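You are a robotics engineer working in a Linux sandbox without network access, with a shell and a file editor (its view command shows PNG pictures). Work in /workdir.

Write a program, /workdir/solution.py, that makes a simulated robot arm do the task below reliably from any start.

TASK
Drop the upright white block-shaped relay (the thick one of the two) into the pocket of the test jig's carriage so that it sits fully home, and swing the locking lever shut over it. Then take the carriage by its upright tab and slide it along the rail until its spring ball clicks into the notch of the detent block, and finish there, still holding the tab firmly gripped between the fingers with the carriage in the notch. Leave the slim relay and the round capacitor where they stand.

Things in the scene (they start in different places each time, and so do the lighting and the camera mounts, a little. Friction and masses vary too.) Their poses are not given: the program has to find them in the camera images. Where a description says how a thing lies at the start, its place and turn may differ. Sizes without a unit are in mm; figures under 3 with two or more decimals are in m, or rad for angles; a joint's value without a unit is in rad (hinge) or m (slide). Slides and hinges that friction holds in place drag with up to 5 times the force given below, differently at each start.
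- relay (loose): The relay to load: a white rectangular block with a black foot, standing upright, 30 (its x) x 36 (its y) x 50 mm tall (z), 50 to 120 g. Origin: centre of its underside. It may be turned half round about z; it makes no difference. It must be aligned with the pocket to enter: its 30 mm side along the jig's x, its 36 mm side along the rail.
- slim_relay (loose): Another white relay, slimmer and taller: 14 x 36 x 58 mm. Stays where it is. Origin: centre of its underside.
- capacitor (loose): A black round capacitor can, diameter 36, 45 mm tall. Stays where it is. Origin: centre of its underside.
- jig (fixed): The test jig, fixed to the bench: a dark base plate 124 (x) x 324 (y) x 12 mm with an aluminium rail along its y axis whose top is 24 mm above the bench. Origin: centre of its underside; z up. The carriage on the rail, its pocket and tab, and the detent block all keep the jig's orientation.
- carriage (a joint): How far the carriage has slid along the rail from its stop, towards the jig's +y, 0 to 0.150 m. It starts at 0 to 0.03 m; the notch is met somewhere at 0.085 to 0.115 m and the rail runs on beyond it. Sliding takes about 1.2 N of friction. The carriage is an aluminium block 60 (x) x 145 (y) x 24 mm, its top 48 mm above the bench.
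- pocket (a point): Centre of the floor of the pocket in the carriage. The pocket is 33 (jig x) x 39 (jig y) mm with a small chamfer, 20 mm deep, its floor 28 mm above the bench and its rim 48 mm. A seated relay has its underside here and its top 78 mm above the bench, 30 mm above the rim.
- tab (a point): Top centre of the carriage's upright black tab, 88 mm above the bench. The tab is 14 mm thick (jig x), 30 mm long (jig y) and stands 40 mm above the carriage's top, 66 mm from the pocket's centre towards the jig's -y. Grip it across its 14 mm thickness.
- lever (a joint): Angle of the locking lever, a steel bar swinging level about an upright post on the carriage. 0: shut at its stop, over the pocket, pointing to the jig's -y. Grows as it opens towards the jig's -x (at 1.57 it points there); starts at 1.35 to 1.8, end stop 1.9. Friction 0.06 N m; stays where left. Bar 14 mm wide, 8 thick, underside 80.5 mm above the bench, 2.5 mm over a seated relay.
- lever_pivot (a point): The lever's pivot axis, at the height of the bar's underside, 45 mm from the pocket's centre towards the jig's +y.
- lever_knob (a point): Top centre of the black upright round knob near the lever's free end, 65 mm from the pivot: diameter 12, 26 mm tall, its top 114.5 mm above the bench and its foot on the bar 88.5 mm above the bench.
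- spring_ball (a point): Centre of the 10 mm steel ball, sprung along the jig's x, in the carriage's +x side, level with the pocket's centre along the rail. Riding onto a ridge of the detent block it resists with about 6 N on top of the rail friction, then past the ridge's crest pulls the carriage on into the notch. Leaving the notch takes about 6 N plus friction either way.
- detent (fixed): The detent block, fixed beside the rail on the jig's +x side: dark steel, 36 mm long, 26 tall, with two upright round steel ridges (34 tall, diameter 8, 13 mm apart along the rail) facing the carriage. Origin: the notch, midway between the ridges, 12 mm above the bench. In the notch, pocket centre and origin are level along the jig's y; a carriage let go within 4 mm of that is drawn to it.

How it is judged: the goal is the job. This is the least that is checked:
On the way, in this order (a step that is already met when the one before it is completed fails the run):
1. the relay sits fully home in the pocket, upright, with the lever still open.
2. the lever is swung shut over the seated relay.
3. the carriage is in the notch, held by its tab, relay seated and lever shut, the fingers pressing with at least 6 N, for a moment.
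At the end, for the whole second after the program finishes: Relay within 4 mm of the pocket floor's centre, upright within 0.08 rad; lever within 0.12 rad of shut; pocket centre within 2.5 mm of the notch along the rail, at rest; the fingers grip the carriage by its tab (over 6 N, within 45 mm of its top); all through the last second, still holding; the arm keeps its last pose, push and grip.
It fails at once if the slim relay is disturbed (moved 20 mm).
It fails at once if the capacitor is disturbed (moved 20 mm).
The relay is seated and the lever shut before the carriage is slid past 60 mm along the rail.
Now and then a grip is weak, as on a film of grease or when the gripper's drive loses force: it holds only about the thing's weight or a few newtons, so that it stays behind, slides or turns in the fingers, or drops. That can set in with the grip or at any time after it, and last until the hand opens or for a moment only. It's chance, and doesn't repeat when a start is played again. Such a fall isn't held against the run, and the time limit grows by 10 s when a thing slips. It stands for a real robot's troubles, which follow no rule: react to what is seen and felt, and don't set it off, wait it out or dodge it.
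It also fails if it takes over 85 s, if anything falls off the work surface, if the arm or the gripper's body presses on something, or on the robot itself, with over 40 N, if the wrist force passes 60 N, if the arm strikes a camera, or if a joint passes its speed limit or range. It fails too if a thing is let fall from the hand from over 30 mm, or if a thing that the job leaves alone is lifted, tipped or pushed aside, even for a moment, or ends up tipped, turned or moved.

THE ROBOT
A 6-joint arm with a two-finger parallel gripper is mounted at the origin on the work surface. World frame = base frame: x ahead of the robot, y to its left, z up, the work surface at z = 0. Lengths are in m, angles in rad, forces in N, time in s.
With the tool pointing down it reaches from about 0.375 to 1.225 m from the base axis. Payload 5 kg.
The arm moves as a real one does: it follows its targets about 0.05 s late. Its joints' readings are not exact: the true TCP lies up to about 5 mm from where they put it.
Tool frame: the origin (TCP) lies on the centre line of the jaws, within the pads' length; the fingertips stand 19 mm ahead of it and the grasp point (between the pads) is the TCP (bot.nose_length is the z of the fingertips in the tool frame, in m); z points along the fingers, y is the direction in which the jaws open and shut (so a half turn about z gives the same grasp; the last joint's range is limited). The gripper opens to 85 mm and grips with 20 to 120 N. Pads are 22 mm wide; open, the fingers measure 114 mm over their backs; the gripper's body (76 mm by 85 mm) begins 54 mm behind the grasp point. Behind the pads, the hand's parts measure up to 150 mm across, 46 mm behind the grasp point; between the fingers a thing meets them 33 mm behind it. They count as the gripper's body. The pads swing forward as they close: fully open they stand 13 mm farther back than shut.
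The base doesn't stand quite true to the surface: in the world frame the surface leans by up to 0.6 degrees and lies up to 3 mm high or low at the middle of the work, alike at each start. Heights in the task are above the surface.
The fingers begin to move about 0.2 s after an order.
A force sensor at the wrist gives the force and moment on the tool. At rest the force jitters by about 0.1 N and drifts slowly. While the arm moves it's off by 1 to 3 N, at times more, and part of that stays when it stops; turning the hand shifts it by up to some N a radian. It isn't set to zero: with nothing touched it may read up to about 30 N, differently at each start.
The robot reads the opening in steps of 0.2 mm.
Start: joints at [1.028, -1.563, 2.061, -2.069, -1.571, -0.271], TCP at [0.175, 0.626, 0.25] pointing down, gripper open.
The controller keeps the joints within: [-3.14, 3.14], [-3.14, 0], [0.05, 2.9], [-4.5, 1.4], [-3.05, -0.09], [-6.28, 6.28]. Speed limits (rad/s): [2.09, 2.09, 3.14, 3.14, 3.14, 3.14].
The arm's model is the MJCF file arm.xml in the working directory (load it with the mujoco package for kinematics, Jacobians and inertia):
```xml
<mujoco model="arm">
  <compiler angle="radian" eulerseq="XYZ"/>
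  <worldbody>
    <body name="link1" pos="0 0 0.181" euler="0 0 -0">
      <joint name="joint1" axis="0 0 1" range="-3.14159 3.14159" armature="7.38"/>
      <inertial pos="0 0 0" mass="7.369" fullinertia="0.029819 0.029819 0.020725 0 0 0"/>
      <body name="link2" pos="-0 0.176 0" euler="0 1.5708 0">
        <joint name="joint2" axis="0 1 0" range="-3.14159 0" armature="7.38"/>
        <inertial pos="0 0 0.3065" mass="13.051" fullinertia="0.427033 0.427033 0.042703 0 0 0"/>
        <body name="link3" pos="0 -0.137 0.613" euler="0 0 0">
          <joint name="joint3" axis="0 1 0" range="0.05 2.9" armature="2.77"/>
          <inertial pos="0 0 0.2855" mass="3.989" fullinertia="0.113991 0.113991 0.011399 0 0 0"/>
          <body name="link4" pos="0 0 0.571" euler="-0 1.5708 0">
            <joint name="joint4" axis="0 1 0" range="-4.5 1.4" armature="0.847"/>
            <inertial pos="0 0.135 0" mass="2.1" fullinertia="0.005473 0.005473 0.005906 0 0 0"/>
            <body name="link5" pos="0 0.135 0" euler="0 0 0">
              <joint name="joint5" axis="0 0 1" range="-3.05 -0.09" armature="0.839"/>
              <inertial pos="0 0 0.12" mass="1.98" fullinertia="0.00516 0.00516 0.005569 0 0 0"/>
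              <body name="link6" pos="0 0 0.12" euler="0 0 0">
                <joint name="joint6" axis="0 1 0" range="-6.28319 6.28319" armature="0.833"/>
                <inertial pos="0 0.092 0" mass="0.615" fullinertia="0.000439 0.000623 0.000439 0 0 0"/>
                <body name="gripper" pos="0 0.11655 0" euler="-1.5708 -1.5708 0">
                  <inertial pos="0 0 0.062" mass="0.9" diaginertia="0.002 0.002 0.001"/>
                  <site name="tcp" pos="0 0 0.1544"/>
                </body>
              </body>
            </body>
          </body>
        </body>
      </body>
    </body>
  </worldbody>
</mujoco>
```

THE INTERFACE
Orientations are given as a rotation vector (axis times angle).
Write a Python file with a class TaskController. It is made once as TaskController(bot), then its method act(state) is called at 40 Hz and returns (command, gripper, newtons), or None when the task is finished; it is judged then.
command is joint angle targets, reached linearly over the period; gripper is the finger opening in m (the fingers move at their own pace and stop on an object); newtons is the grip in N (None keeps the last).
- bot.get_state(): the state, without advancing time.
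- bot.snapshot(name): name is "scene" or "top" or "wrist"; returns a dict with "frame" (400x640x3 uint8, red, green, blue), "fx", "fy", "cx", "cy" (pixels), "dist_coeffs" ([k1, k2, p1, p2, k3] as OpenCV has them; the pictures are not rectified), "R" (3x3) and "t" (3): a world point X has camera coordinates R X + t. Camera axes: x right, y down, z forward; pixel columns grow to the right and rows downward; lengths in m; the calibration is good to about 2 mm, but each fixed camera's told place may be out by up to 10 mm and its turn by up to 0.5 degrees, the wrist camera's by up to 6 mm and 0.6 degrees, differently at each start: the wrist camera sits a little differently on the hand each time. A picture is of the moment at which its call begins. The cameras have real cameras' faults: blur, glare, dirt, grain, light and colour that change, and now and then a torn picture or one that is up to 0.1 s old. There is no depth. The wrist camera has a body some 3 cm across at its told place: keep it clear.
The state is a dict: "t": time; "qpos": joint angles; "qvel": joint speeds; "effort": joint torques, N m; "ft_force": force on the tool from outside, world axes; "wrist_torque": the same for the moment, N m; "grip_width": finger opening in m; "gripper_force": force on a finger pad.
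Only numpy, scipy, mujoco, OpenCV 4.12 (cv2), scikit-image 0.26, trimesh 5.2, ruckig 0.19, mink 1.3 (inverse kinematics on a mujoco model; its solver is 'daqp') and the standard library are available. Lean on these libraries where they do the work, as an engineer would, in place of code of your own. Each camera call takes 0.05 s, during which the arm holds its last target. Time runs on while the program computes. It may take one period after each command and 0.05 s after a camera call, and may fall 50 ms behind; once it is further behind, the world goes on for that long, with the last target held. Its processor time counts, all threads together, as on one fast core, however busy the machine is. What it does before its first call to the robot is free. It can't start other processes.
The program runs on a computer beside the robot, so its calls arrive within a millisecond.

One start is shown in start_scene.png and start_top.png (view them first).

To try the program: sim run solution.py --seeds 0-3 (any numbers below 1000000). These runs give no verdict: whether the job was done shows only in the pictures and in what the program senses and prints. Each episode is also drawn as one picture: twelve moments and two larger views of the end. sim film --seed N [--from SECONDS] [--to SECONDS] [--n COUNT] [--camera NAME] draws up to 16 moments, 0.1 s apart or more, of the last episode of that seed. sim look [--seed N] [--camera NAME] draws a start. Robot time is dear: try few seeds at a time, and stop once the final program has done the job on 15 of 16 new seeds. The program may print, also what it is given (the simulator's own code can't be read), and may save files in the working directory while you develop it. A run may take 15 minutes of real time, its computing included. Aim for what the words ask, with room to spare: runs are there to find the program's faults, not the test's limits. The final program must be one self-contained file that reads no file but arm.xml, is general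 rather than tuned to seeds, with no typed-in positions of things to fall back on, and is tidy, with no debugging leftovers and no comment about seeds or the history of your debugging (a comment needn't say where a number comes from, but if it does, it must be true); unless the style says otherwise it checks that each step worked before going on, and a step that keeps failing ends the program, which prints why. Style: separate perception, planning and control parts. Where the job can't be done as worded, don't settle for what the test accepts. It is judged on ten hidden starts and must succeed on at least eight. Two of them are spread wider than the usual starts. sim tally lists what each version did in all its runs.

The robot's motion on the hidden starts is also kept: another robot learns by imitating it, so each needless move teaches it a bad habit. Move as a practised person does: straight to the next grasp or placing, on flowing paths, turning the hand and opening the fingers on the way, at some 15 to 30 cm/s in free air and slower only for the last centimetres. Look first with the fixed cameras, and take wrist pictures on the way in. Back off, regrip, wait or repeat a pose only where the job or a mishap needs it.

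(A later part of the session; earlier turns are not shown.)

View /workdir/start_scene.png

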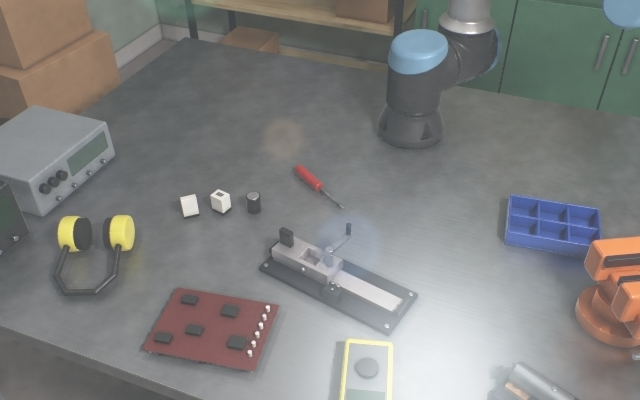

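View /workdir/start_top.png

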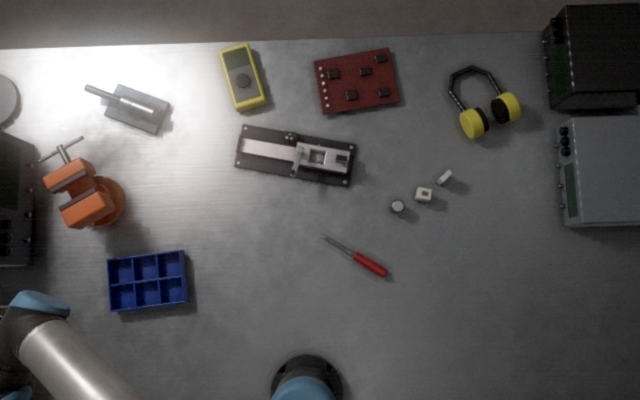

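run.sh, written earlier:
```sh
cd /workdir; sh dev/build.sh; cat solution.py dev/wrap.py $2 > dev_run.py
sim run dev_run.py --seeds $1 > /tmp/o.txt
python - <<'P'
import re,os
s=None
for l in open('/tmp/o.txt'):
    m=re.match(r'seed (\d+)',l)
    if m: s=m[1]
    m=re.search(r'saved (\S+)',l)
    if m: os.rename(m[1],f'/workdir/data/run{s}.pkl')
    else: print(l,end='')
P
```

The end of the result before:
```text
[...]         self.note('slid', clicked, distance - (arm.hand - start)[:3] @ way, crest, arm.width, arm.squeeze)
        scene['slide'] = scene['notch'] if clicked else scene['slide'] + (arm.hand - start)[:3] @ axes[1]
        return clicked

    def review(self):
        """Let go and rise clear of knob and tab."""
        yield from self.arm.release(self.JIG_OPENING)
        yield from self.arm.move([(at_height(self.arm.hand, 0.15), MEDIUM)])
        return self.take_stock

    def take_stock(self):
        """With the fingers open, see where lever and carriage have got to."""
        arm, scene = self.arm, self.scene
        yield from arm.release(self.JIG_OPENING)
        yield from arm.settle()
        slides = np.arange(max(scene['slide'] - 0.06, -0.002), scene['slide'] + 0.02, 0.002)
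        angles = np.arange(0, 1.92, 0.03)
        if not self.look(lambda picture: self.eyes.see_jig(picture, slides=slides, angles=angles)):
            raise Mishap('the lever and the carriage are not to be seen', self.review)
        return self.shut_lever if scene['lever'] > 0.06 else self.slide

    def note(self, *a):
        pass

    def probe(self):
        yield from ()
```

```bash
cd /workdir && export OMP_NUM_THREADS=1; cat dev/wrap.py dev/inject.py dev/show.py dev/show2.py dev/trace.py dev/util.py dev/run.sh; ls pics | tail -40; python dev/trace.py 17 5 14 4
```

```bash
cd /workdir && sim film --seed 17 --from 5 --to 14 --n 16; sim tally | tail -40
```

```text

# ---- dev logging
import pickle as _pk, os as _os, copy as _copy, time as _time
np.set_printoptions(precision=4,suppress=True,linewidth=200,legacy='1.25')
_Base=TaskController
def _f(v):
    if isinstance(v,dict): return '{'+' '.join('%s=%.2f'%(k[:4],x) for k,x in v.items())+'}'
    if isinstance(v,list): return '['+' '.join(map(_f,v))+']'
    if isinstance(v,(float,np.floating)): return '%.4f'%v
    return str(v).replace('\n','')
class _Bot:
    def __init__(s,bot,o): s.b,s.o=bot,o
    def get_state(s): return s.b.get_state()
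    def snapshot(s,n):
        st=s.b.get_state(); r=s.b.snapshot(n)
        s.o.shots.append(dict(cam=n,shot=r,st=st,before=_copy.deepcopy(s.o.eyes.scene.__dict__))); return r
class TaskController(_Base):
    def __init__(s,bot):
        s.shots=[]; s.log=[]; s.notes=[]; s.nb=0
        super().__init__(_Bot(bot,s)); Eyes.note=lambda e,*a: s.note('   '+a[0],*a[1:])
    def note(s,*a):
        t=s.bot.get_state()['t']; s.notes.append((t,a[0])); print('%.2f'%t,*map(_f,a))
    def act(s,st):
        try: r=super().act(st)
        except Exception:
            import traceback; traceback.print_exc(file=__import__('sys').stdout); r=None
        while s.nb<len(s.shots): s.shots[s.nb]['after']=_copy.deepcopy(s.eyes.scene.__dict__); s.nb+=1
        s.log.append(dict(st,hand=s.arm.hand.copy(),tool=s.arm.tool,force=s.arm.force,opening=s.arm.opening))
        if r is None:
            f='/workdir/data/tmp_%d_%d.pkl'%(_os.getpid(),int(abs(st['ft_force'][0])*1e6))
            _pk.dump(dict(shots=s.shots,log=s.log,notes=s.notes,goal=getattr(s,'goal',None)),open(f,'wb')); print('saved',f)
        return r

# dev only: emulate mishaps
_act=TaskController.act
def _inj(s,st):
    e=s.eyes; mode=('none',)
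    if e.relay_start is not None: mode=MODES[min(MODES,key=lambda k:np.hypot(*(np.array(k)-e.relay_start)))]
    s.mode=mode; TaskController.MODE=mode
    on=getattr(s,'on',None)
    if on and mode[0] in('knob','tab') and mode[2]=='grease': st=dict(st,gripper_force=s.arm.newtons,grip_width=s.w0)
    r=_act(s,st)
    if r is None: return r
    h=s.arm.hand; holding=s.arm.opening==0 and st['gripper_force']>25
    if on is None:
        if not holding: s.p0=h.copy(); return r
        pk=s.scene.frames()['carriage'][:3,3]; d=np.hypot(*(h[:2]-pk[:2])); d0=np.hypot(*(h-s.p0)[:2]); w=st['grip_width']
        go={'from':lambda:w>.025 and d0>mode[1],'to':lambda:w>.025 and d<mode[1],'down':lambda:w>.025 and d<.02 and h[2]<mode[1],
            'knob':lambda:w<.0115 and d0>mode[1],'tab':lambda:.012<w<.016 and d0>mode[1]}.get(mode[0],lambda:False)()
        if go: s.on=True; s.t_inj=st['t']; s.w0=w; s.h0=h.copy(); s.note('INJECT',mode)
    elif on:
        if mode[0] in('knob','tab'):
            if s.arm.opening>0 or (mode[2]=='grease' and mode[0]=='tab' and np.hypot(*(h-s.h0)[:2])>.026): s.on=False
            else: return r[0],(.0125 if mode[0]=='knob' else .0148),r[2]
        elif st['t']<s.t_inj+.3: return r[0],.036,r[2]
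        else: s.on=False
    return r
TaskController.act=_inj
_rip=relay_in_pocket
def relay_in_pocket(scene,tool):
    r=_rip(scene,tool); m=TaskController.MODE
    if m[0]=='aim': r[:2]+=m[1]
    return r
from util import *
d=pickle.load(open(f'data/run{sys.argv[1]}.pkl','rb')); ims=[]
for s in d['shots']:
    if s['cam']!='wrist' and len(sys.argv)<3: continue
    S=Scene(); S.__dict__.update(s['after']); p=pic(s['cam'],s['shot'],s['st'])
    im=draw(p,S,JIG+PADS+RELAY+tuple(S.neighbours),1); cv2.putText(im,'%.2f'%s['st']['t'],(5,20),0,.7,(0,255,255),2); ims.append(im)
mont(ims,3)
from util import *
d=pickle.load(open(f'data/run{sys.argv[1]}.pkl','rb')); ims=[]; a,b=map(float,sys.argv[2:4])
for s in d['shots']:
    if not a<s['st']['t']<b: continue
    S=Scene(); S.__dict__.update(s['after']); p=pic(s['cam'],s['shot'],s['st'])
    if s['cam']=='wrist': im=cv2.resize(draw(p,S,RELAY,1),(480,300),interpolation=cv2.INTER_AREA)
    else:
        u=p.project(middle(S.seen_by(p,['relay'])['relay'])).astype(int); u=np.clip(u,(120,75),(520,325)); im=draw(p,S,RELAY,2,(u[1]-75,u[1]+75,u[0]-120,u[0]+120))
    cv2.putText(im,'%.2f'%s['st']['t'],(5,20),0,.7,(0,255,255),2); ims.append(im)
mont(ims,4,sys.argv[4])
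from util import *
d=pickle.load(open(f'data/run{sys.argv[1]}.pkl','rb')); a,b=map(float,sys.argv[2:4]); k=int(sys.argv[4]) if len(sys.argv)>4 else 1
L=[l for l in d['log'] if a<=l['t']<=b]
for l in L[::k]: print('%.3f'%l['t'],((l['hand'][:3]-L[0]['hand'][:3])*1e3).round(1),((l['tool'][:3,3]-l['hand'][:3])*1e3).round(2),l['force'].round(1),(l['wrist_torque']-L[0]['wrist_torque']).round(2),'%.1f %.1f'%(l['grip_width']*1e3,l['gripper_force']))
import sys,pickle,cv2,numpy as np,time,os
os.environ['OMP_NUM_THREADS']='1'
sys.path[:0]=['/workdir','/workdir/dev']
from solution import *
from survey import fk
np.set_printoptions(precision=4,suppress=True,linewidth=170)
def tool(st):
    p,R=fk(st['qpos']); T=np.eye(4); T[:3,:3]=R; T[:3,3]=p; return T
def pic(cam,shot,st,**k):
    p=Picture(cam,shot,tool(st),st['grip_width'],**k); p.colour=shot['frame']; return p
def load(i):
    d=pickle.load(open(f'/workdir/data/start{i}.pkl','rb'))
    return [pic(c,d[c],d['state']) for c in ['top','scene','wrist']]
def draw(p,scene,bodies,z=2,crop=None,norm=False):
    im=p.colour[:,:,::-1].copy()
    if norm: im=cv2.normalize(im,None,0,255,cv2.NORM_MINMAX)
    im=cv2.resize(im,None,fx=z,fy=z,interpolation=cv2.INTER_CUBIC)
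    for b in bodies:
        e=scene.edges(p,(b,))
        col={'relay':(0,0,255),'label':(0,0,255),'slim':(255,0,0),'capacitor':(0,255,255)}.get(b,(0,255,0))
        for u in e.pixel: cv2.circle(im,tuple(int(v) for v in ((u+.5)*z-.5)*16),14,col,-1,cv2.LINE_AA,4)
    if crop: im=im[int(crop[0]*z):int(crop[1]*z),int(crop[2]*z):int(crop[3]*z)]
    return im
def mont(ims,n,f='z'):
    ims=list(ims)
    while len(ims)%n: ims.append(ims[0]*0)
    cv2.imwrite(f'/workdir/pics/{f}.png',np.vstack([np.hstack(ims[r:r+n]) for r in range(0,len(ims),n)]))
cd /workdir; sh dev/build.sh; cat solution.py dev/wrap.py $2 > dev_run.py
sim run dev_run.py --seeds $1 > /tmp/o.txt
python - <<'P'
import re,os
s=None
for l in open('/tmp/o.txt'):
    m=re.match(r'seed (\d+)',l)
    if m: s=m[1]
    m=re.search(r'saved (\S+)',l)
    if m: os.rename(m[1],f'/workdir/data/run{s}.pkl')
    else: print(l,end='')
P
film_26_1.png
film_26_2.png
film_26_3.png
film_30_4.png
film_30_5.png
film_30_6.png
film_30_7.png
film_34_4.png
film_34_5.png
film_34_6.png
film_34_7.png
film_42_10.png
film_42_11.png
film_42_12.png
film_42_13.png
film_42_14.png
film_42_15.png
film_42_8.png
film_42_9.png
film_46_10.png
film_46_11.png
film_46_8.png
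film_46_9.png
film_54_12.png
film_54_13.png
film_54_14.png
film_54_15.png
film_54_16.png
film_54_17.png
film_54_18.png
film_54_19.png
look_1.png
look_2.png
look_3.png
m_scene.png
m_top.png
part_0_3.png
z.png
z2.png
z3.png
5.017 [0. 0. 0.] [-0.12  0.21  0.1 ] [ 0.4 -0.  -0.4] [0. 0. 0.] 44.1 0.0
5.117 [ 0. -0. -0.] [-0.04 -0.03 -0.08] [-0.   0.1  0. ] [0.04 0.01 0.01] 44.1 0.0
5.333 [ 0.2 -0.1 -1.3] [-0.11  0.07  1.2 ] [-0.2  0.1  0.2] [ 0.04  0.02 -0.  ] 44.1 0.0
5.433 [ 0.9 -0.6 -7.9] [-0.41  0.34  5.32] [-0.1  0.2  1.5] [ 0.05  0.03 -0.01] 44.1 0.0
5.533 [  2.1  -1.5 -19.8] [-0.64  0.43  8.96] [0.5 0.4 1.2] [ 0.04  0.02 -0.  ] 44.1 0.0
5.633 [  2.9  -2.  -32.1] [-0.41  0.26  8.65] [ 0.2 -0.2 -0.1] [ 0.04 -0.02  0.01] 44.1 0.0
5.733 [  3.1  -2.2 -42.6] [-0.11  0.07  7.25] [ 0.   0.2 -0.5] [0.04 0.   0.01] 44.1 0.0
5.833 [  3.   -2.2 -52.6] [-0.   -0.    6.92] [-0.5  0.2 -0.4] [ 0.04  0.   -0.  ] 44.1 0.0
5.933 [  3.   -2.1 -61.3] [-0.02  0.    5.85] [ 0.1 -0.4  0.2] [0.04 0.01 0.01] 44.1 0.0
6.033 [  3.   -2.1 -66.1] [-0.09  0.08  2.94] [ 0.5  0.2 -0.2] [ 0.04 -0.    0.  ] 44.1 0.0
6.133 [  3.   -2.1 -67.2] [-0.14  0.12  0.36] [-0.2 -0.1 -0.3] [0.06 0.   0.  ] 44.1 0.0
6.233 [  3.   -2.1 -67.3] [-0.08  0.07 -0.15] [-0.1 -0.2  0.1] [ 0.04  0.   -0.01] 44.1 0.0
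6.383 [  3.   -2.1 -67.3] [-0.02  0.03 -0.05] [-0.   0.   0.2] [ 0.05 -0.    0.01] 44.1 0.0
6.483 [  3.   -2.1 -67.3] [-0.    0.01 -0.  ] [-0.5  0.3 -0.3] [ 0.11  0.18 -0.01] 34.5 0.1
6.583 [  3.   -2.1 -67.3] [ 0.16 -0.15  0.19] [ 0.4 -0.   1.9] [ 0.04 -0.07 -0.01] 29.0 40.7
6.683 [  3.   -2.1 -67. ] [ 0.17 -0.18 -0.05] [ 0.6 -0.2  2.3] [-0.06 -0.19  0.01] 29.0 40.5
6.783 [  3.   -2.1 -64.9] [-0.02  0.04 -1.72] [-0.2 -0.1 -1.4] [0.06 0.   0.  ] 29.5 23.9
6.883 [  3.   -2.1 -57.9] [-0.16  0.17 -5.71] [-0.2  0.2 -2.1] [ 0.05 -0.01 -0.  ] 29.6 16.1
6.983 [  3.1  -2.1 -42.8] [ -0.32   0.24 -11.76] [ 1.1 -0.1 -3.2] [0.05 0.01 0.01] 29.6 15.9
7.083 [  3.5  -0.9 -20.3] [ -0.66  -0.76 -16.76] [-1.1  0.4 -2.7] [ 0.01  0.02 -0.01] 29.6 15.9
7.183 [5.3 4.3 5. ] [ -1.6   -3.96 -18.14] [-0.6 -1.  -1.2] [-0.08  0.05  0.  ] 29.6 15.9
7.283 [ 9.4 15.7 27.4] [ -3.03  -8.7  -15.29] [-1.1 -0.6 -0.1] [-0.11  0.06 -0.01] 29.6 15.9
7.383 [15.8 33.7 42.2] [ -4.48 -13.43  -9.33] [-0.1 -0.8  0.5] [-0.11  0.07  0.  ] 29.6 15.9
7.483 [23.9 56.5 48.4] [ -5.53 -16.65  -3.26] [ 0.2  0.1 -0.2] [-0.05  0.06 -0.02] 29.6 15.9
7.583 [32.9 81.8 49.5] [ -6.16 -18.09  -0.12] [-0.2  0.1 -1.9] [-0.01  0.03 -0.02] 29.6 15.9
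7.683 [ 42.1 107.6  49.5] [ -6.38 -18.2    0.15] [ 0.2 -0.1 -1.4] [ 0.04  0.04 -0.04] 29.6 15.9
7.783 [ 51.3 133.5  49.5] [ -6.47 -18.07  -0.02] [ 0.1  0.1 -1.7] [ 0.03  0.02 -0.06] 29.6 15.9
7.883 [ 60.4 159.3  49.5] [ -6.48 -18.04  -0.05] [ 1.5 -0.2 -3.2] [ 0.02  0.02 -0.06] 29.6 15.9
7.983 [ 69.6 185.1  49.5] [ -6.47 -18.06  -0.06] [-0.6  0.7 -1.6] [ 0.02  0.01 -0.07] 29.6 15.9
8.083 [ 78.8 211.   49.5] [ -6.49 -18.06  -0.07] [ 0.1 -0.1 -0.9] [ 0.02  0.02 -0.09] 29.6 15.9
8.183 [ 88.  236.8  49.5] [ -6.48 -18.07  -0.06] [ 0.1 -0.6 -1.3] [ 0.    0.02 -0.11] 29.6 15.9
8.283 [ 97.2 262.6  49.5] [ -6.49 -18.07  -0.12] [-0.3 -0.2 -1.1] [ 0.    0.02 -0.12] 29.6 15.9
8.383 [106.4 288.4  49.5] [ -6.45 -18.01  -0.02] [-0.5 -0.7 -2.5] [ 0.01  0.03 -0.14] 29.6 15.9
8.483 [114.9 312.4  48.2] [ -5.94 -16.57   1.  ] [-2.   0.4 -2.1] [ 0.05  0.01 -0.14] 29.6 15.9
8.583 [121.6 331.1  43.4] [ -4.38 -12.49   3.91] [-0.1  0.2 -0.6] [ 0.16 -0.03 -0.15] 29.6 15.9
8.683 [125.6 342.5  34.7] [-2.48 -7.23  6.5 ] [-0.8  1.1 -0.4] [ 0.19 -0.05 -0.15] 29.6 15.9
8.783 [127.5 347.9  26.4] [-1.18 -3.18  5.62] [-1.1  1.3 -1.5] [ 0.14 -0.04 -0.15] 29.6 15.9
8.883 [128.3 350.   22.3] [-0.64 -1.08  2.33] [-0.4  0.6 -1.4] [ 0.06  0.01 -0.15] 29.6 15.9
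8.983 [128.4 350.4  21.4] [-0.34 -0.08  0.09] [-0.7 -0.1 -1.6] [ 0.01  0.01 -0.16] 29.6 15.9
9.083 [128.4 350.5  21.4] [-0.15  0.06 -0.18] [0.  0.1 0.2] [ 0.    0.03 -0.15] 29.6 15.9
9.283 [128.5 352.   18.5] [-0.08 -1.36  2.45] [-0.  -0.2  0.5] [-0.08  0.03 -0.16] 29.6 15.9
9.383 [128.7 357.4   8.6] [ 0.08 -4.06  7.71] [-0.  -0.9  1.5] [-0.11  0.03 -0.15] 29.6 15.9
9.483 [128.9 361.3  -1.1] [-0.04 -2.41  6.64] [ 0.   0.2 -0. ] [ 0.08  0.03 -0.15] 29.6 15.9
9.583 [129.  361.8  -7.2] [-0.26 -0.13  3.85] [-0.4  0.1 -0.2] [ 0.04  0.05 -0.15] 29.6 15.9
9.683 [129.  361.8 -10.7] [-0.23  0.05  1.91] [-0.5 -0.  -0.3] [ 0.01  0.04 -0.15] 29.6 15.9
9.783 [129.  361.8 -12.3] [-0.19  0.03  0.87] [-0.2  0.  -0.3] [-0.02  0.05 -0.15] 29.6 15.9
9.883 [129.  361.8 -13.8] [-0.1 -0.   0.9] [-0.2 -0.  -0. ] [-0.03  0.03 -0.15] 29.6 15.9
9.983 [129.  361.8 -15.3] [-0.09  0.02  0.96] [-0.2 -0.1  0.2] [-0.03  0.01 -0.15] 29.6 15.9
10.083 [129.  361.8 -16.8] [-0.09  0.03  0.95] [-0.4  0.1  0. ] [-0.02  0.02 -0.16] 29.6 15.9
10.183 [129.  361.8 -18.3] [ 0.01 -0.01  1.1 ] [-1.1  0.3  2.8] [-0.    0.19 -0.14] 29.6 15.9
10.283 [129.  361.8 -20.3] [ 0.01 -0.    1.53] [-0.9  0.2  2.9] [-0.    0.24 -0.15] 29.6 15.9
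10.383 [129.1 361.8 -20. ] [ 0.63 -0.08 -0.22] [-11.7   1.9  43.4] [ 0.15  0.67 -0.18] 28.2 98.2
10.483 [129.1 361.8 -20.2] [ 0.26 -0.06  0.38] [ 0.8 -0.3 -1.9] [-0.05 -0.13 -0.15] 28.0 98.6
10.583 [129.  361.6 -20.3] [0.32 0.18 0.4 ] [-1.8  0.3  6.5] [ 0.12  0.75 -0.14] 28.0 99.5
10.683 [128.6 361.3 -20.4] [0.7  0.16 0.46] [1.2 1.1 3.5] [ 0.31 -0.33 -0.13] 28.0 99.5
10.783 [128.2 361.2 -20.5] [0.87 0.03 0.6 ] [2.2 1.  3.8] [ 0.29 -0.48 -0.14] 28.0 99.5
10.883 [127.7 361.4 -20.6] [ 0.96 -0.12  0.65] [ 2.6 -0.4  4.2] [-0.11 -0.62 -0.15] 28.0 99.5
10.983 [127.2 361.4 -20.7] [ 1.07 -0.23  0.72] [ 2.9 -0.   4.9] [-0.03 -0.71 -0.14] 28.0 99.6
11.083 [126.9 361.7 -20.7] [ 1.04 -0.35  0.74] [ 3.  -0.5  5.2] [-0.22 -0.72 -0.15] 28.0 99.6
11.183 [126.5 362.1 -20.8] [ 1.01 -0.44  0.75] [ 2.4 -1.5  5.7] [-0.5  -0.54 -0.16] 28.0 99.7
11.283 [126.1 362.3 -20.8] [ 1.11 -0.36  0.75] [ 2.6 -1.2  5.1] [-0.34 -0.63 -0.16] 28.0 99.6
11.383 [125.6 362.5 -21.1] [ 0.49 -0.22  0.4 ] [ 0.6 -0.5 -3.2] [-0.01  0.09 -0.15] 28.0 98.7
11.483 [125.2 362.8 -21.4] [ 0.26 -0.17  0.21] [ 0.9 -0.2 -2.8] [-0.02  0.04 -0.16] 28.0 98.7
11.583 [125.1 362.8 -22. ] [-0.04 -0.03  0.37] [ 0.7 -1.1 -2.7] [-0.29  0.05 -0.17] 28.0 98.7
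11.683 [125.1 362.9 -24.6] [ 0.02 -0.06  2.02] [ 0.5 -1.5 -2.2] [-0.29  0.06 -0.17] 28.0 98.7
11.783 [125.  362.9 -28.1] [ 0.05 -0.09  2.45] [ 0.9 -0.8 -2.4] [-0.33  0.04 -0.18] 28.0 98.7
11.883 [125.  362.9 -30.2] [-0.09 -0.07  1.33] [ 1.1 -1.2 -2.7] [-0.34  0.08 -0.16] 28.0 98.7
11.983 [125.  362.9 -31.7] [-0.11 -0.06  0.93] [ 0.9 -1.1 -2.4] [-0.34  0.06 -0.17] 28.0 98.7
12.083 [125.  362.9 -33.2] [-0.07 -0.05  0.97] [ 1.1 -1.5 -2.2] [-0.34  0.06 -0.17] 28.0 98.7
12.183 [125.  363.  -34.7] [-0.06 -0.06  0.98] [ 0.8 -1.2 -2.5] [-0.35  0.05 -0.16] 28.0 98.7
12.283 [125.  363.  -36.2] [-0.04 -0.07  1.  ] [ 0.8 -0.7 -2.7] [-0.34  0.06 -0.16] 28.0 98.7
12.383 [125.  363.  -37.7] [-0.06 -0.08  1.  ] [ 0.9 -1.4 -2.8] [-0.34  0.05 -0.17] 28.0 98.7
12.483 [125.  363.  -39.1] [-0.06 -0.06  0.88] [ 0.7 -1.2 -2.6] [-0.34  0.05 -0.18] 28.0 98.7
12.583 [125.  363.  -39.8] [-0.07 -0.07  0.32] [ 0.4 -0.8 -2.1] [-0.35  0.08 -0.18] 28.0 98.9
12.733 [125.  362.9 -39.6] [ 0.14 -0.09  0.11] [0.8 0.2 1.5] [-0.26 -0.12 -0.16] 28.0 98.9
12.833 [125.  362.9 -39.6] [ 0.13 -0.08  0.11] [0.7 0.2 1.6] [-0.29 -0.09 -0.16] 28.0 98.9
12.933 [125.  362.9 -39.6] [ 0.03 -0.04  0.01] [-0.3  0.4 -0.3] [-0.01  0.03 -0.14] 33.9 0.0
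13.033 [125.  362.9 -37.8] [-0.05  0.02 -1.6 ] [ 0.   0.6 -0.5] [-0.02  0.03 -0.15] 40.0 0.0
13.133 [125.  362.9 -28.9] [-0.26  0.03 -7.23] [ 0.3  0.5 -1.3] [-0.01  0.02 -0.16] 40.0 0.0
13.233 [125.  362.9 -12. ] [ -0.38   0.02 -12.88] [-0.1  0.2 -1.3] [-0.02  0.03 -0.16] 40.0 0.0
13.333 [125.  362.9   7.8] [ -0.17  -0.02 -14.27] [-0.4  0.6 -0.5] [-0.02  0.03 -0.15] 40.0 0.0
13.433 [124.1 363.7  24.9] [  0.81  -0.61 -11.59] [-0.9  0.3 -0.2] [-0.05  0.01 -0.16] 40.0 0.0
13.533 [120.8 366.5  34.2] [ 2.93 -2.24 -5.34] [0.5 0.3 1.7] [-0.06 -0.03 -0.14] 40.0 0.0
13.633 [115.3 371.2  36.1] [ 4.46 -3.51 -0.43] [ 0.3 -0.4  1.2] [-0.05 -0.01 -0.08] 40.0 0.0
13.733 [109.1 376.5  36.2] [ 4.57 -3.74  0.33] [0.3 0.6 0.3] [ 0.01  0.03 -0.05] 40.0 0.0
13.833 [103.  381.7  36.2] [ 4.34 -3.69  0.07] [-0.2  0.6 -0.5] [0.04 0.02 0.01] 40.0 0.0
13.933 [ 96.8 387.   36.2] [ 4.32 -3.68  0.02] [ 0.9  0.7 -1.1] [ 0.05 -0.    0.05] 40.0 0.0
```

```text
picture: /workdir/pics/part_1_17.png
version 1, dev/cap.py: 4 runs, on seeds 0-3; peak wrist force 0 N, highest fall 0 mm, largest shift of a thing to be left alone 0 mm
version 2, dev/cap.py: 16 runs, on seeds 4-19; peak wrist force 0 N, highest fall 0 mm, largest shift of a thing to be left alone 0 mm
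version 3, dev/survey.py: 1 runs, on seeds 3; peak wrist force 1 N, highest fall 0 mm, largest shift of a thing to be left alone 0 mm
version 4, dev_run.py: 1 runs, on seeds 3; peak wrist force 26 N, highest fall 1 mm, largest shift of a thing to be left alone 0 mm
version 5, dev_run.py: 4 runs, on seeds 0-3; peak wrist force 24 N, highest fall 2 mm, largest shift of a thing to be left alone 0 mm
version 6, dev_run.py: 4 runs, on seeds 4-7; peak wrist force 6 N, highest fall 0 mm, largest shift of a thing to be left alone 0 mm
version 7, dev_run.py: 4 runs, on seeds 4-7; peak wrist force 23 N, highest fall 0 mm, largest shift of a thing to be left alone 0 mm
version 8, dev_run.py: 8 runs, on seeds 8-15; peak wrist force 23 N, highest fall 0 mm, largest shift of a thing to be left alone 0 mm
version 9, dev_run.py: 4 runs, on seeds 8-11; peak wrist force 32 N, highest fall 99 mm, largest shift of a thing to be left alone 0 mm
version 10, dev_run.py: 8 runs, on seeds 12-19; peak wrist force 25 N, highest fall 54 mm, largest shift of a thing to be left alone 0 mm
The program as it stands hasn't run.
```

View /workdir/pics/part_1_17.png

```bash
cd /workdir && export OMP_NUM_THREADS=1; python dev/show.py 17; python dev/trace.py 17 10.05 10.7 1; python - <<'P'
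import pickle
d=pickle.load(open('data/run17.pkl','rb'))
print([(round(s['st']['t'],2),s['cam']) for s in d['shots']])
P
sed -n '/seed 17/,/seed 18/p' /tmp/o.txt
```

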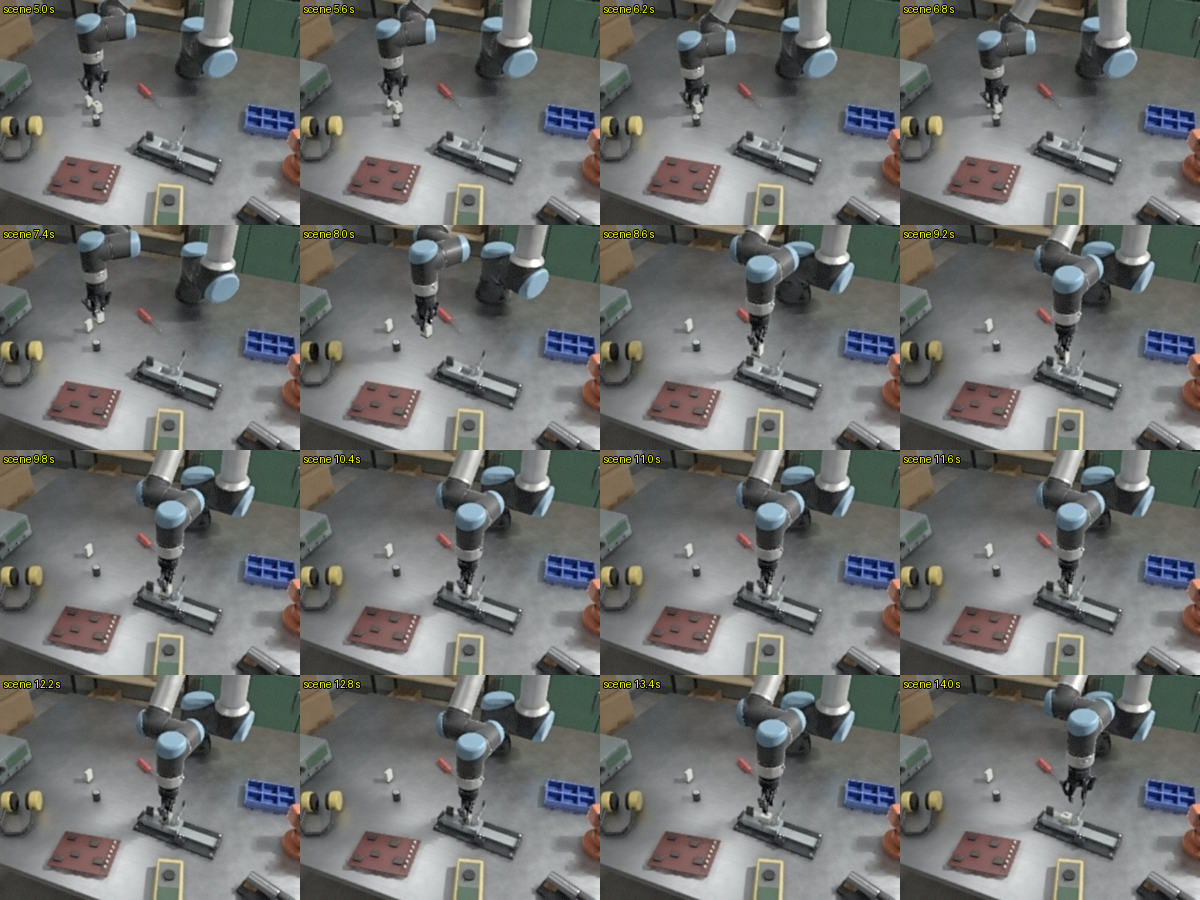

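```text
10.058 [0. 0. 0.] [-0.08  0.02  0.97] [-0.6  0.2  0.2] [0. 0. 0.] 29.6 15.9
10.083 [ 0.   0.  -0.4] [-0.09  0.03  0.95] [-0.4  0.1  0. ] [-0.   -0.01  0.  ] 29.6 15.9
10.108 [ 0.   0.  -0.7] [-0.08  0.01  0.97] [-0.4  0.5  1. ] [0.12 0.06 0.02] 29.6 15.9
10.133 [ 0.   0.  -1.1] [-0.04  0.01  1.03] [-0.8  0.6  2.5] [0.03 0.18 0.02] 29.6 15.9
10.158 [ 0.   0.  -1.5] [ 0.01 -0.01  1.06] [-1.   0.4  2.8] [0.02 0.18 0.02] 29.6 15.9
10.183 [ 0.   0.  -1.9] [ 0.01 -0.01  1.1 ] [-1.1  0.3  2.8] [0.02 0.16 0.02] 29.6 15.9
10.208 [ 0.   0.  -2.3] [ 0.05 -0.01  1.14] [-1.2  0.1  2.9] [0.   0.19 0.01] 29.6 15.9
10.233 [ 0.   0.  -2.7] [ 0.03 -0.02  1.19] [-1.1  0.1  3. ] [0.02 0.2  0.01] 29.6 15.9
10.258 [ 0.   0.  -3.3] [ 0.03 -0.02  1.35] [-0.9  0.2  2.9] [0.02 0.2  0.02] 29.6 15.9
10.283 [ 0.   0.  -3.9] [ 0.01 -0.    1.53] [-0.9  0.2  2.9] [0.01 0.21 0.02] 29.6 15.9
10.308 [ 0.   0.  -4.6] [ 0.04 -0.01  1.79] [-1.1  0.2  2.9] [0.01 0.2  0.01] 29.6 15.9
10.333 [ 0.   0.  -5.4] [ 0.09 -0.02  2.13] [-1.1  0.2  3.2] [0.02 0.21 0.02] 29.6 15.9
10.358 [ 0.1 -0.  -3.9] [0. 0. 0.] [-10.3   1.9  28.2] [1.19 5.14 0.02] 28.5 74.6
10.383 [ 0.1 -0.  -3.6] [ 0.63 -0.08 -0.22] [-11.7   1.9  43.4] [ 0.16  0.64 -0.02] 28.2 98.2
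10.408 [ 0.1 -0.  -3.5] [ 0.93 -0.16  0.  ] [-0.1 -0.2 16.9] [-0.11 -0.62  0.02] 28.0 98.2
10.433 [ 0.1 -0.  -3.6] [ 0.73 -0.15  0.22] [ 1.7 -0.3  0.2] [ 0.01  0.01 -0.  ] 28.0 98.6
10.458 [ 0.1 -0.  -3.7] [ 0.38 -0.08  0.31] [ 0.6 -0.2 -2.6] [-0.    0.01  0.02] 28.0 98.6
10.483 [ 0.1 -0.  -3.7] [ 0.26 -0.06  0.38] [ 0.8 -0.3 -1.9] [-0.03 -0.15  0.01] 28.0 98.6
10.508 [ 0.1 -0.  -3.8] [ 0.23 -0.04  0.41] [ 1.2 -0.2 -0.1] [-0.02 -0.16  0.01] 28.0 98.7
10.533 [ 0.1 -0.  -3.8] [ 0.25 -0.05  0.43] [ 0.4 -0.1  2.3] [0.06 0.35 0.01] 28.0 99.1
10.558 [ 0.1 -0.1 -3.9] [0.27 0.08 0.41] [-1.2  0.1  5. ] [0.1  0.72 0.  ] 28.0 99.5
10.583 [ 0.1 -0.2 -3.9] [0.32 0.18 0.4 ] [-1.8  0.3  6.5] [0.13 0.72 0.02] 28.0 99.5
10.608 [-0.  -0.3 -3.9] [0.45 0.17 0.43] [-1.5  0.5  6.8] [0.3  0.55 0.01] 28.0 99.6
10.633 [-0.1 -0.3 -3.9] [0.57 0.14 0.43] [-1.   1.2  6.4] [0.54 0.39 0.04] 28.0 99.6
10.658 [-0.3 -0.4 -3.9] [0.63 0.15 0.44] [-0.1  1.5  5.1] [ 0.5  -0.09  0.03] 28.0 99.5
10.683 [-0.4 -0.5 -3.9] [0.7  0.16 0.46] [1.2 1.1 3.5] [ 0.32 -0.36  0.04] 28.0 99.5
[(0.03, 'scene'), (0.07, 'top'), (0.64, 'wrist'), (5.12, 'wrist'), (6.26, 'wrist'), (9.08, 'wrist'), (12.63, 'wrist'), (14.96, 'wrist'), (15.01, 'wrist'), (16.61, 'wrist'), (16.66, 'scene'), (19.82, 'wrist'), (19.88, 'scene'), (24.2, 'wrist'), (25.57, 'wrist'), (25.68, 'wrist'), (26.66, 'wrist'), (26.77, 'wrist'), (28.32, 'wrist'), (28.43, 'wrist'), (29.41, 'wrist'), (29.52, 'wrist')]
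seed 17: ran (30.97 s, 5.64 s of it while the program computed)
  peaks (forces smoothed over 0.04 s; joint_speed as a share of its limit): {'wrist_N': 22.7, 'joint_speed': 0.57}
  printed:
    0.59    find_relay 0.4475
    0.64    slim 0.3572 [-0.0255 -0.056 ]
    0.64    capacitor 0.3148 [0.072  0.0345]
    0.69    cal [0.4445 0.9024]
    5.17    cal [0.1075 0.1352]
    5.17    see_standing {rela=0.79 labe=0.92}
    9.18    slid {rela=0.53 labe=0.31} [ 0.      0.     -0.0012] 0.0078
    9.18    see_jig {carr=0.64 jig=0.45 leve=0.68 dete=0.70} 0.0168 1.5489 0.0961
    10.36 contact 0.0145
    11.51 felt True [-0.004   0.001  -0.0012  0.      0.      0.    ]
    12.61 contact -0.0047
    12.68    slid {rela=0.59 labe=0.04} [-0.0055  0.     -0.02  ] 0.1251
    12.68 depth 0.0247
    15.01    see_jig {carr=0.25 jig=0.43 leve=0.06 dete=0.00} 0.0159 1.5506 0.0961
    15.01    see_seated 0.3405
    15.06    see_seated 0.3304
    shut_lever: the relay is not seated
    16.66    see_jig {carr=0.45 jig=0.35 leve=0.01 dete=0.16} 0.0042 1.5504 0.0962
    16.66    see_seated 0.3797
    16.71    cal [0.0000 0.0860]
    16.90    see_lying [-0.1200 0.1200 0.6900 0.7100 -0.6500]
    19.18    see_leaning [-0.1200 0.1200 0.6900 0.7100 -0.6500 3.5400 -0.0200 2.4400 0 3.4200 0 0.4100 -0.1900 -0.2500 3.5500]
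    19.18 lying [[-0.9891 -0.1188  0.0871  0.6099] [ 0.1117 -0.9904 -0.0816  0.0645] [ 0.096  -0.071   0.9928  0.0327] [ 0.      0.      0.      1.    ]]
    pick: there is no room for the fingers beside the relay
    19.88    see_jig {carr=0.47 jig=0.35 leve=0.27 dete=0.13} 0.0036 1.5503 0.0963
    19.88    see_seated 0.3623
    19.93    cal [0.0334 0.0030]
    20.18    see_lying [-0.2900 -0.2600 -0.1700 -0.0600 -0.0900]
    21.95    see_leaning [-0.2900 -0.2600 -0.1700 -0.0600 -0.0900 2.9000 -0.3100 2.3900 0.7300 3.0200 0.1400 0 -0.0900 4.5600 0.3000]
    21.95 lying [[-0.9911 -0.1127  0.0708  0.6113] [ 0.1079 -0.9918 -0.068   0.0639] [ 0.0779 -0.0598  0.9952  0.0339] [ 0.      0.      0.      1.    ]]
    25.62    slid {rela=0.25 labe=0.51} [ 0.0087 -0.     -0.0159] 0.6916
    25.68    see_jig {carr=0.36 jig=0.29 leve=0.06 dete=0.00} 0.0039 1.5506 0.0963
    25.73    see_jig {carr=0.36 jig=0.28 leve=0.05 dete=0.00} 0.0039 1.5504 0.0963
    carry: the pocket is not to be seen
    26.71    slid {rela=0.25 labe=0.55} [ 0.0087 -0.0001 -0.0161] 0.6820
    26.77    see_jig {carr=0.37 jig=0.29 leve=0.05 dete=0.00} 0.0040 1.5504 0.0963
    26.82    see_jig {carr=0.37 jig=0.29 leve=0.05 dete=0.00} 0.0040 1.5502 0.0963
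    carry: the pocket is not to be seen
    28.37    slid {rela=0.32 labe=0.36} [ 0.0043  0.0001 -0.015 ] 0.3751
    28.43    see_jig {carr=0.36 jig=0.05 leve=0.10 dete=0.00} 0.0041 1.5497 0.0964
    28.48    see_jig {carr=0.37 jig=0.04 leve=0.11 dete=0.00} 0.0041 1.5503 0.0964
    carry: the pocket is not to be seen
    29.52    slid {rela=0.31 labe=0.35} [ 0.0043  0.0001 -0.0153] 0.3692
    29.52    see_jig {carr=0.41 jig=0.08 leve=0.09 dete=0.00} 0.0041 1.5510 0.0964
    29.57    see_jig {carr=0.41 jig=0.13 leve=0.11 dete=0.00} 0.0040 1.5516 0.0964
    carry: the pocket is not to be seen
    Giving up: the pocket is not to be seen
    saved /workdir/data/tmp_10392_9151883.pkl
seed 18: ran (22.41 s, 0.43 s of it while the program computed)
seed 17 drawn, picture: /workdir/pics/film_54_17.png
seed 18 drawn, picture: /workdir/pics/film_54_18.png
```

View /workdir/pics/z.png

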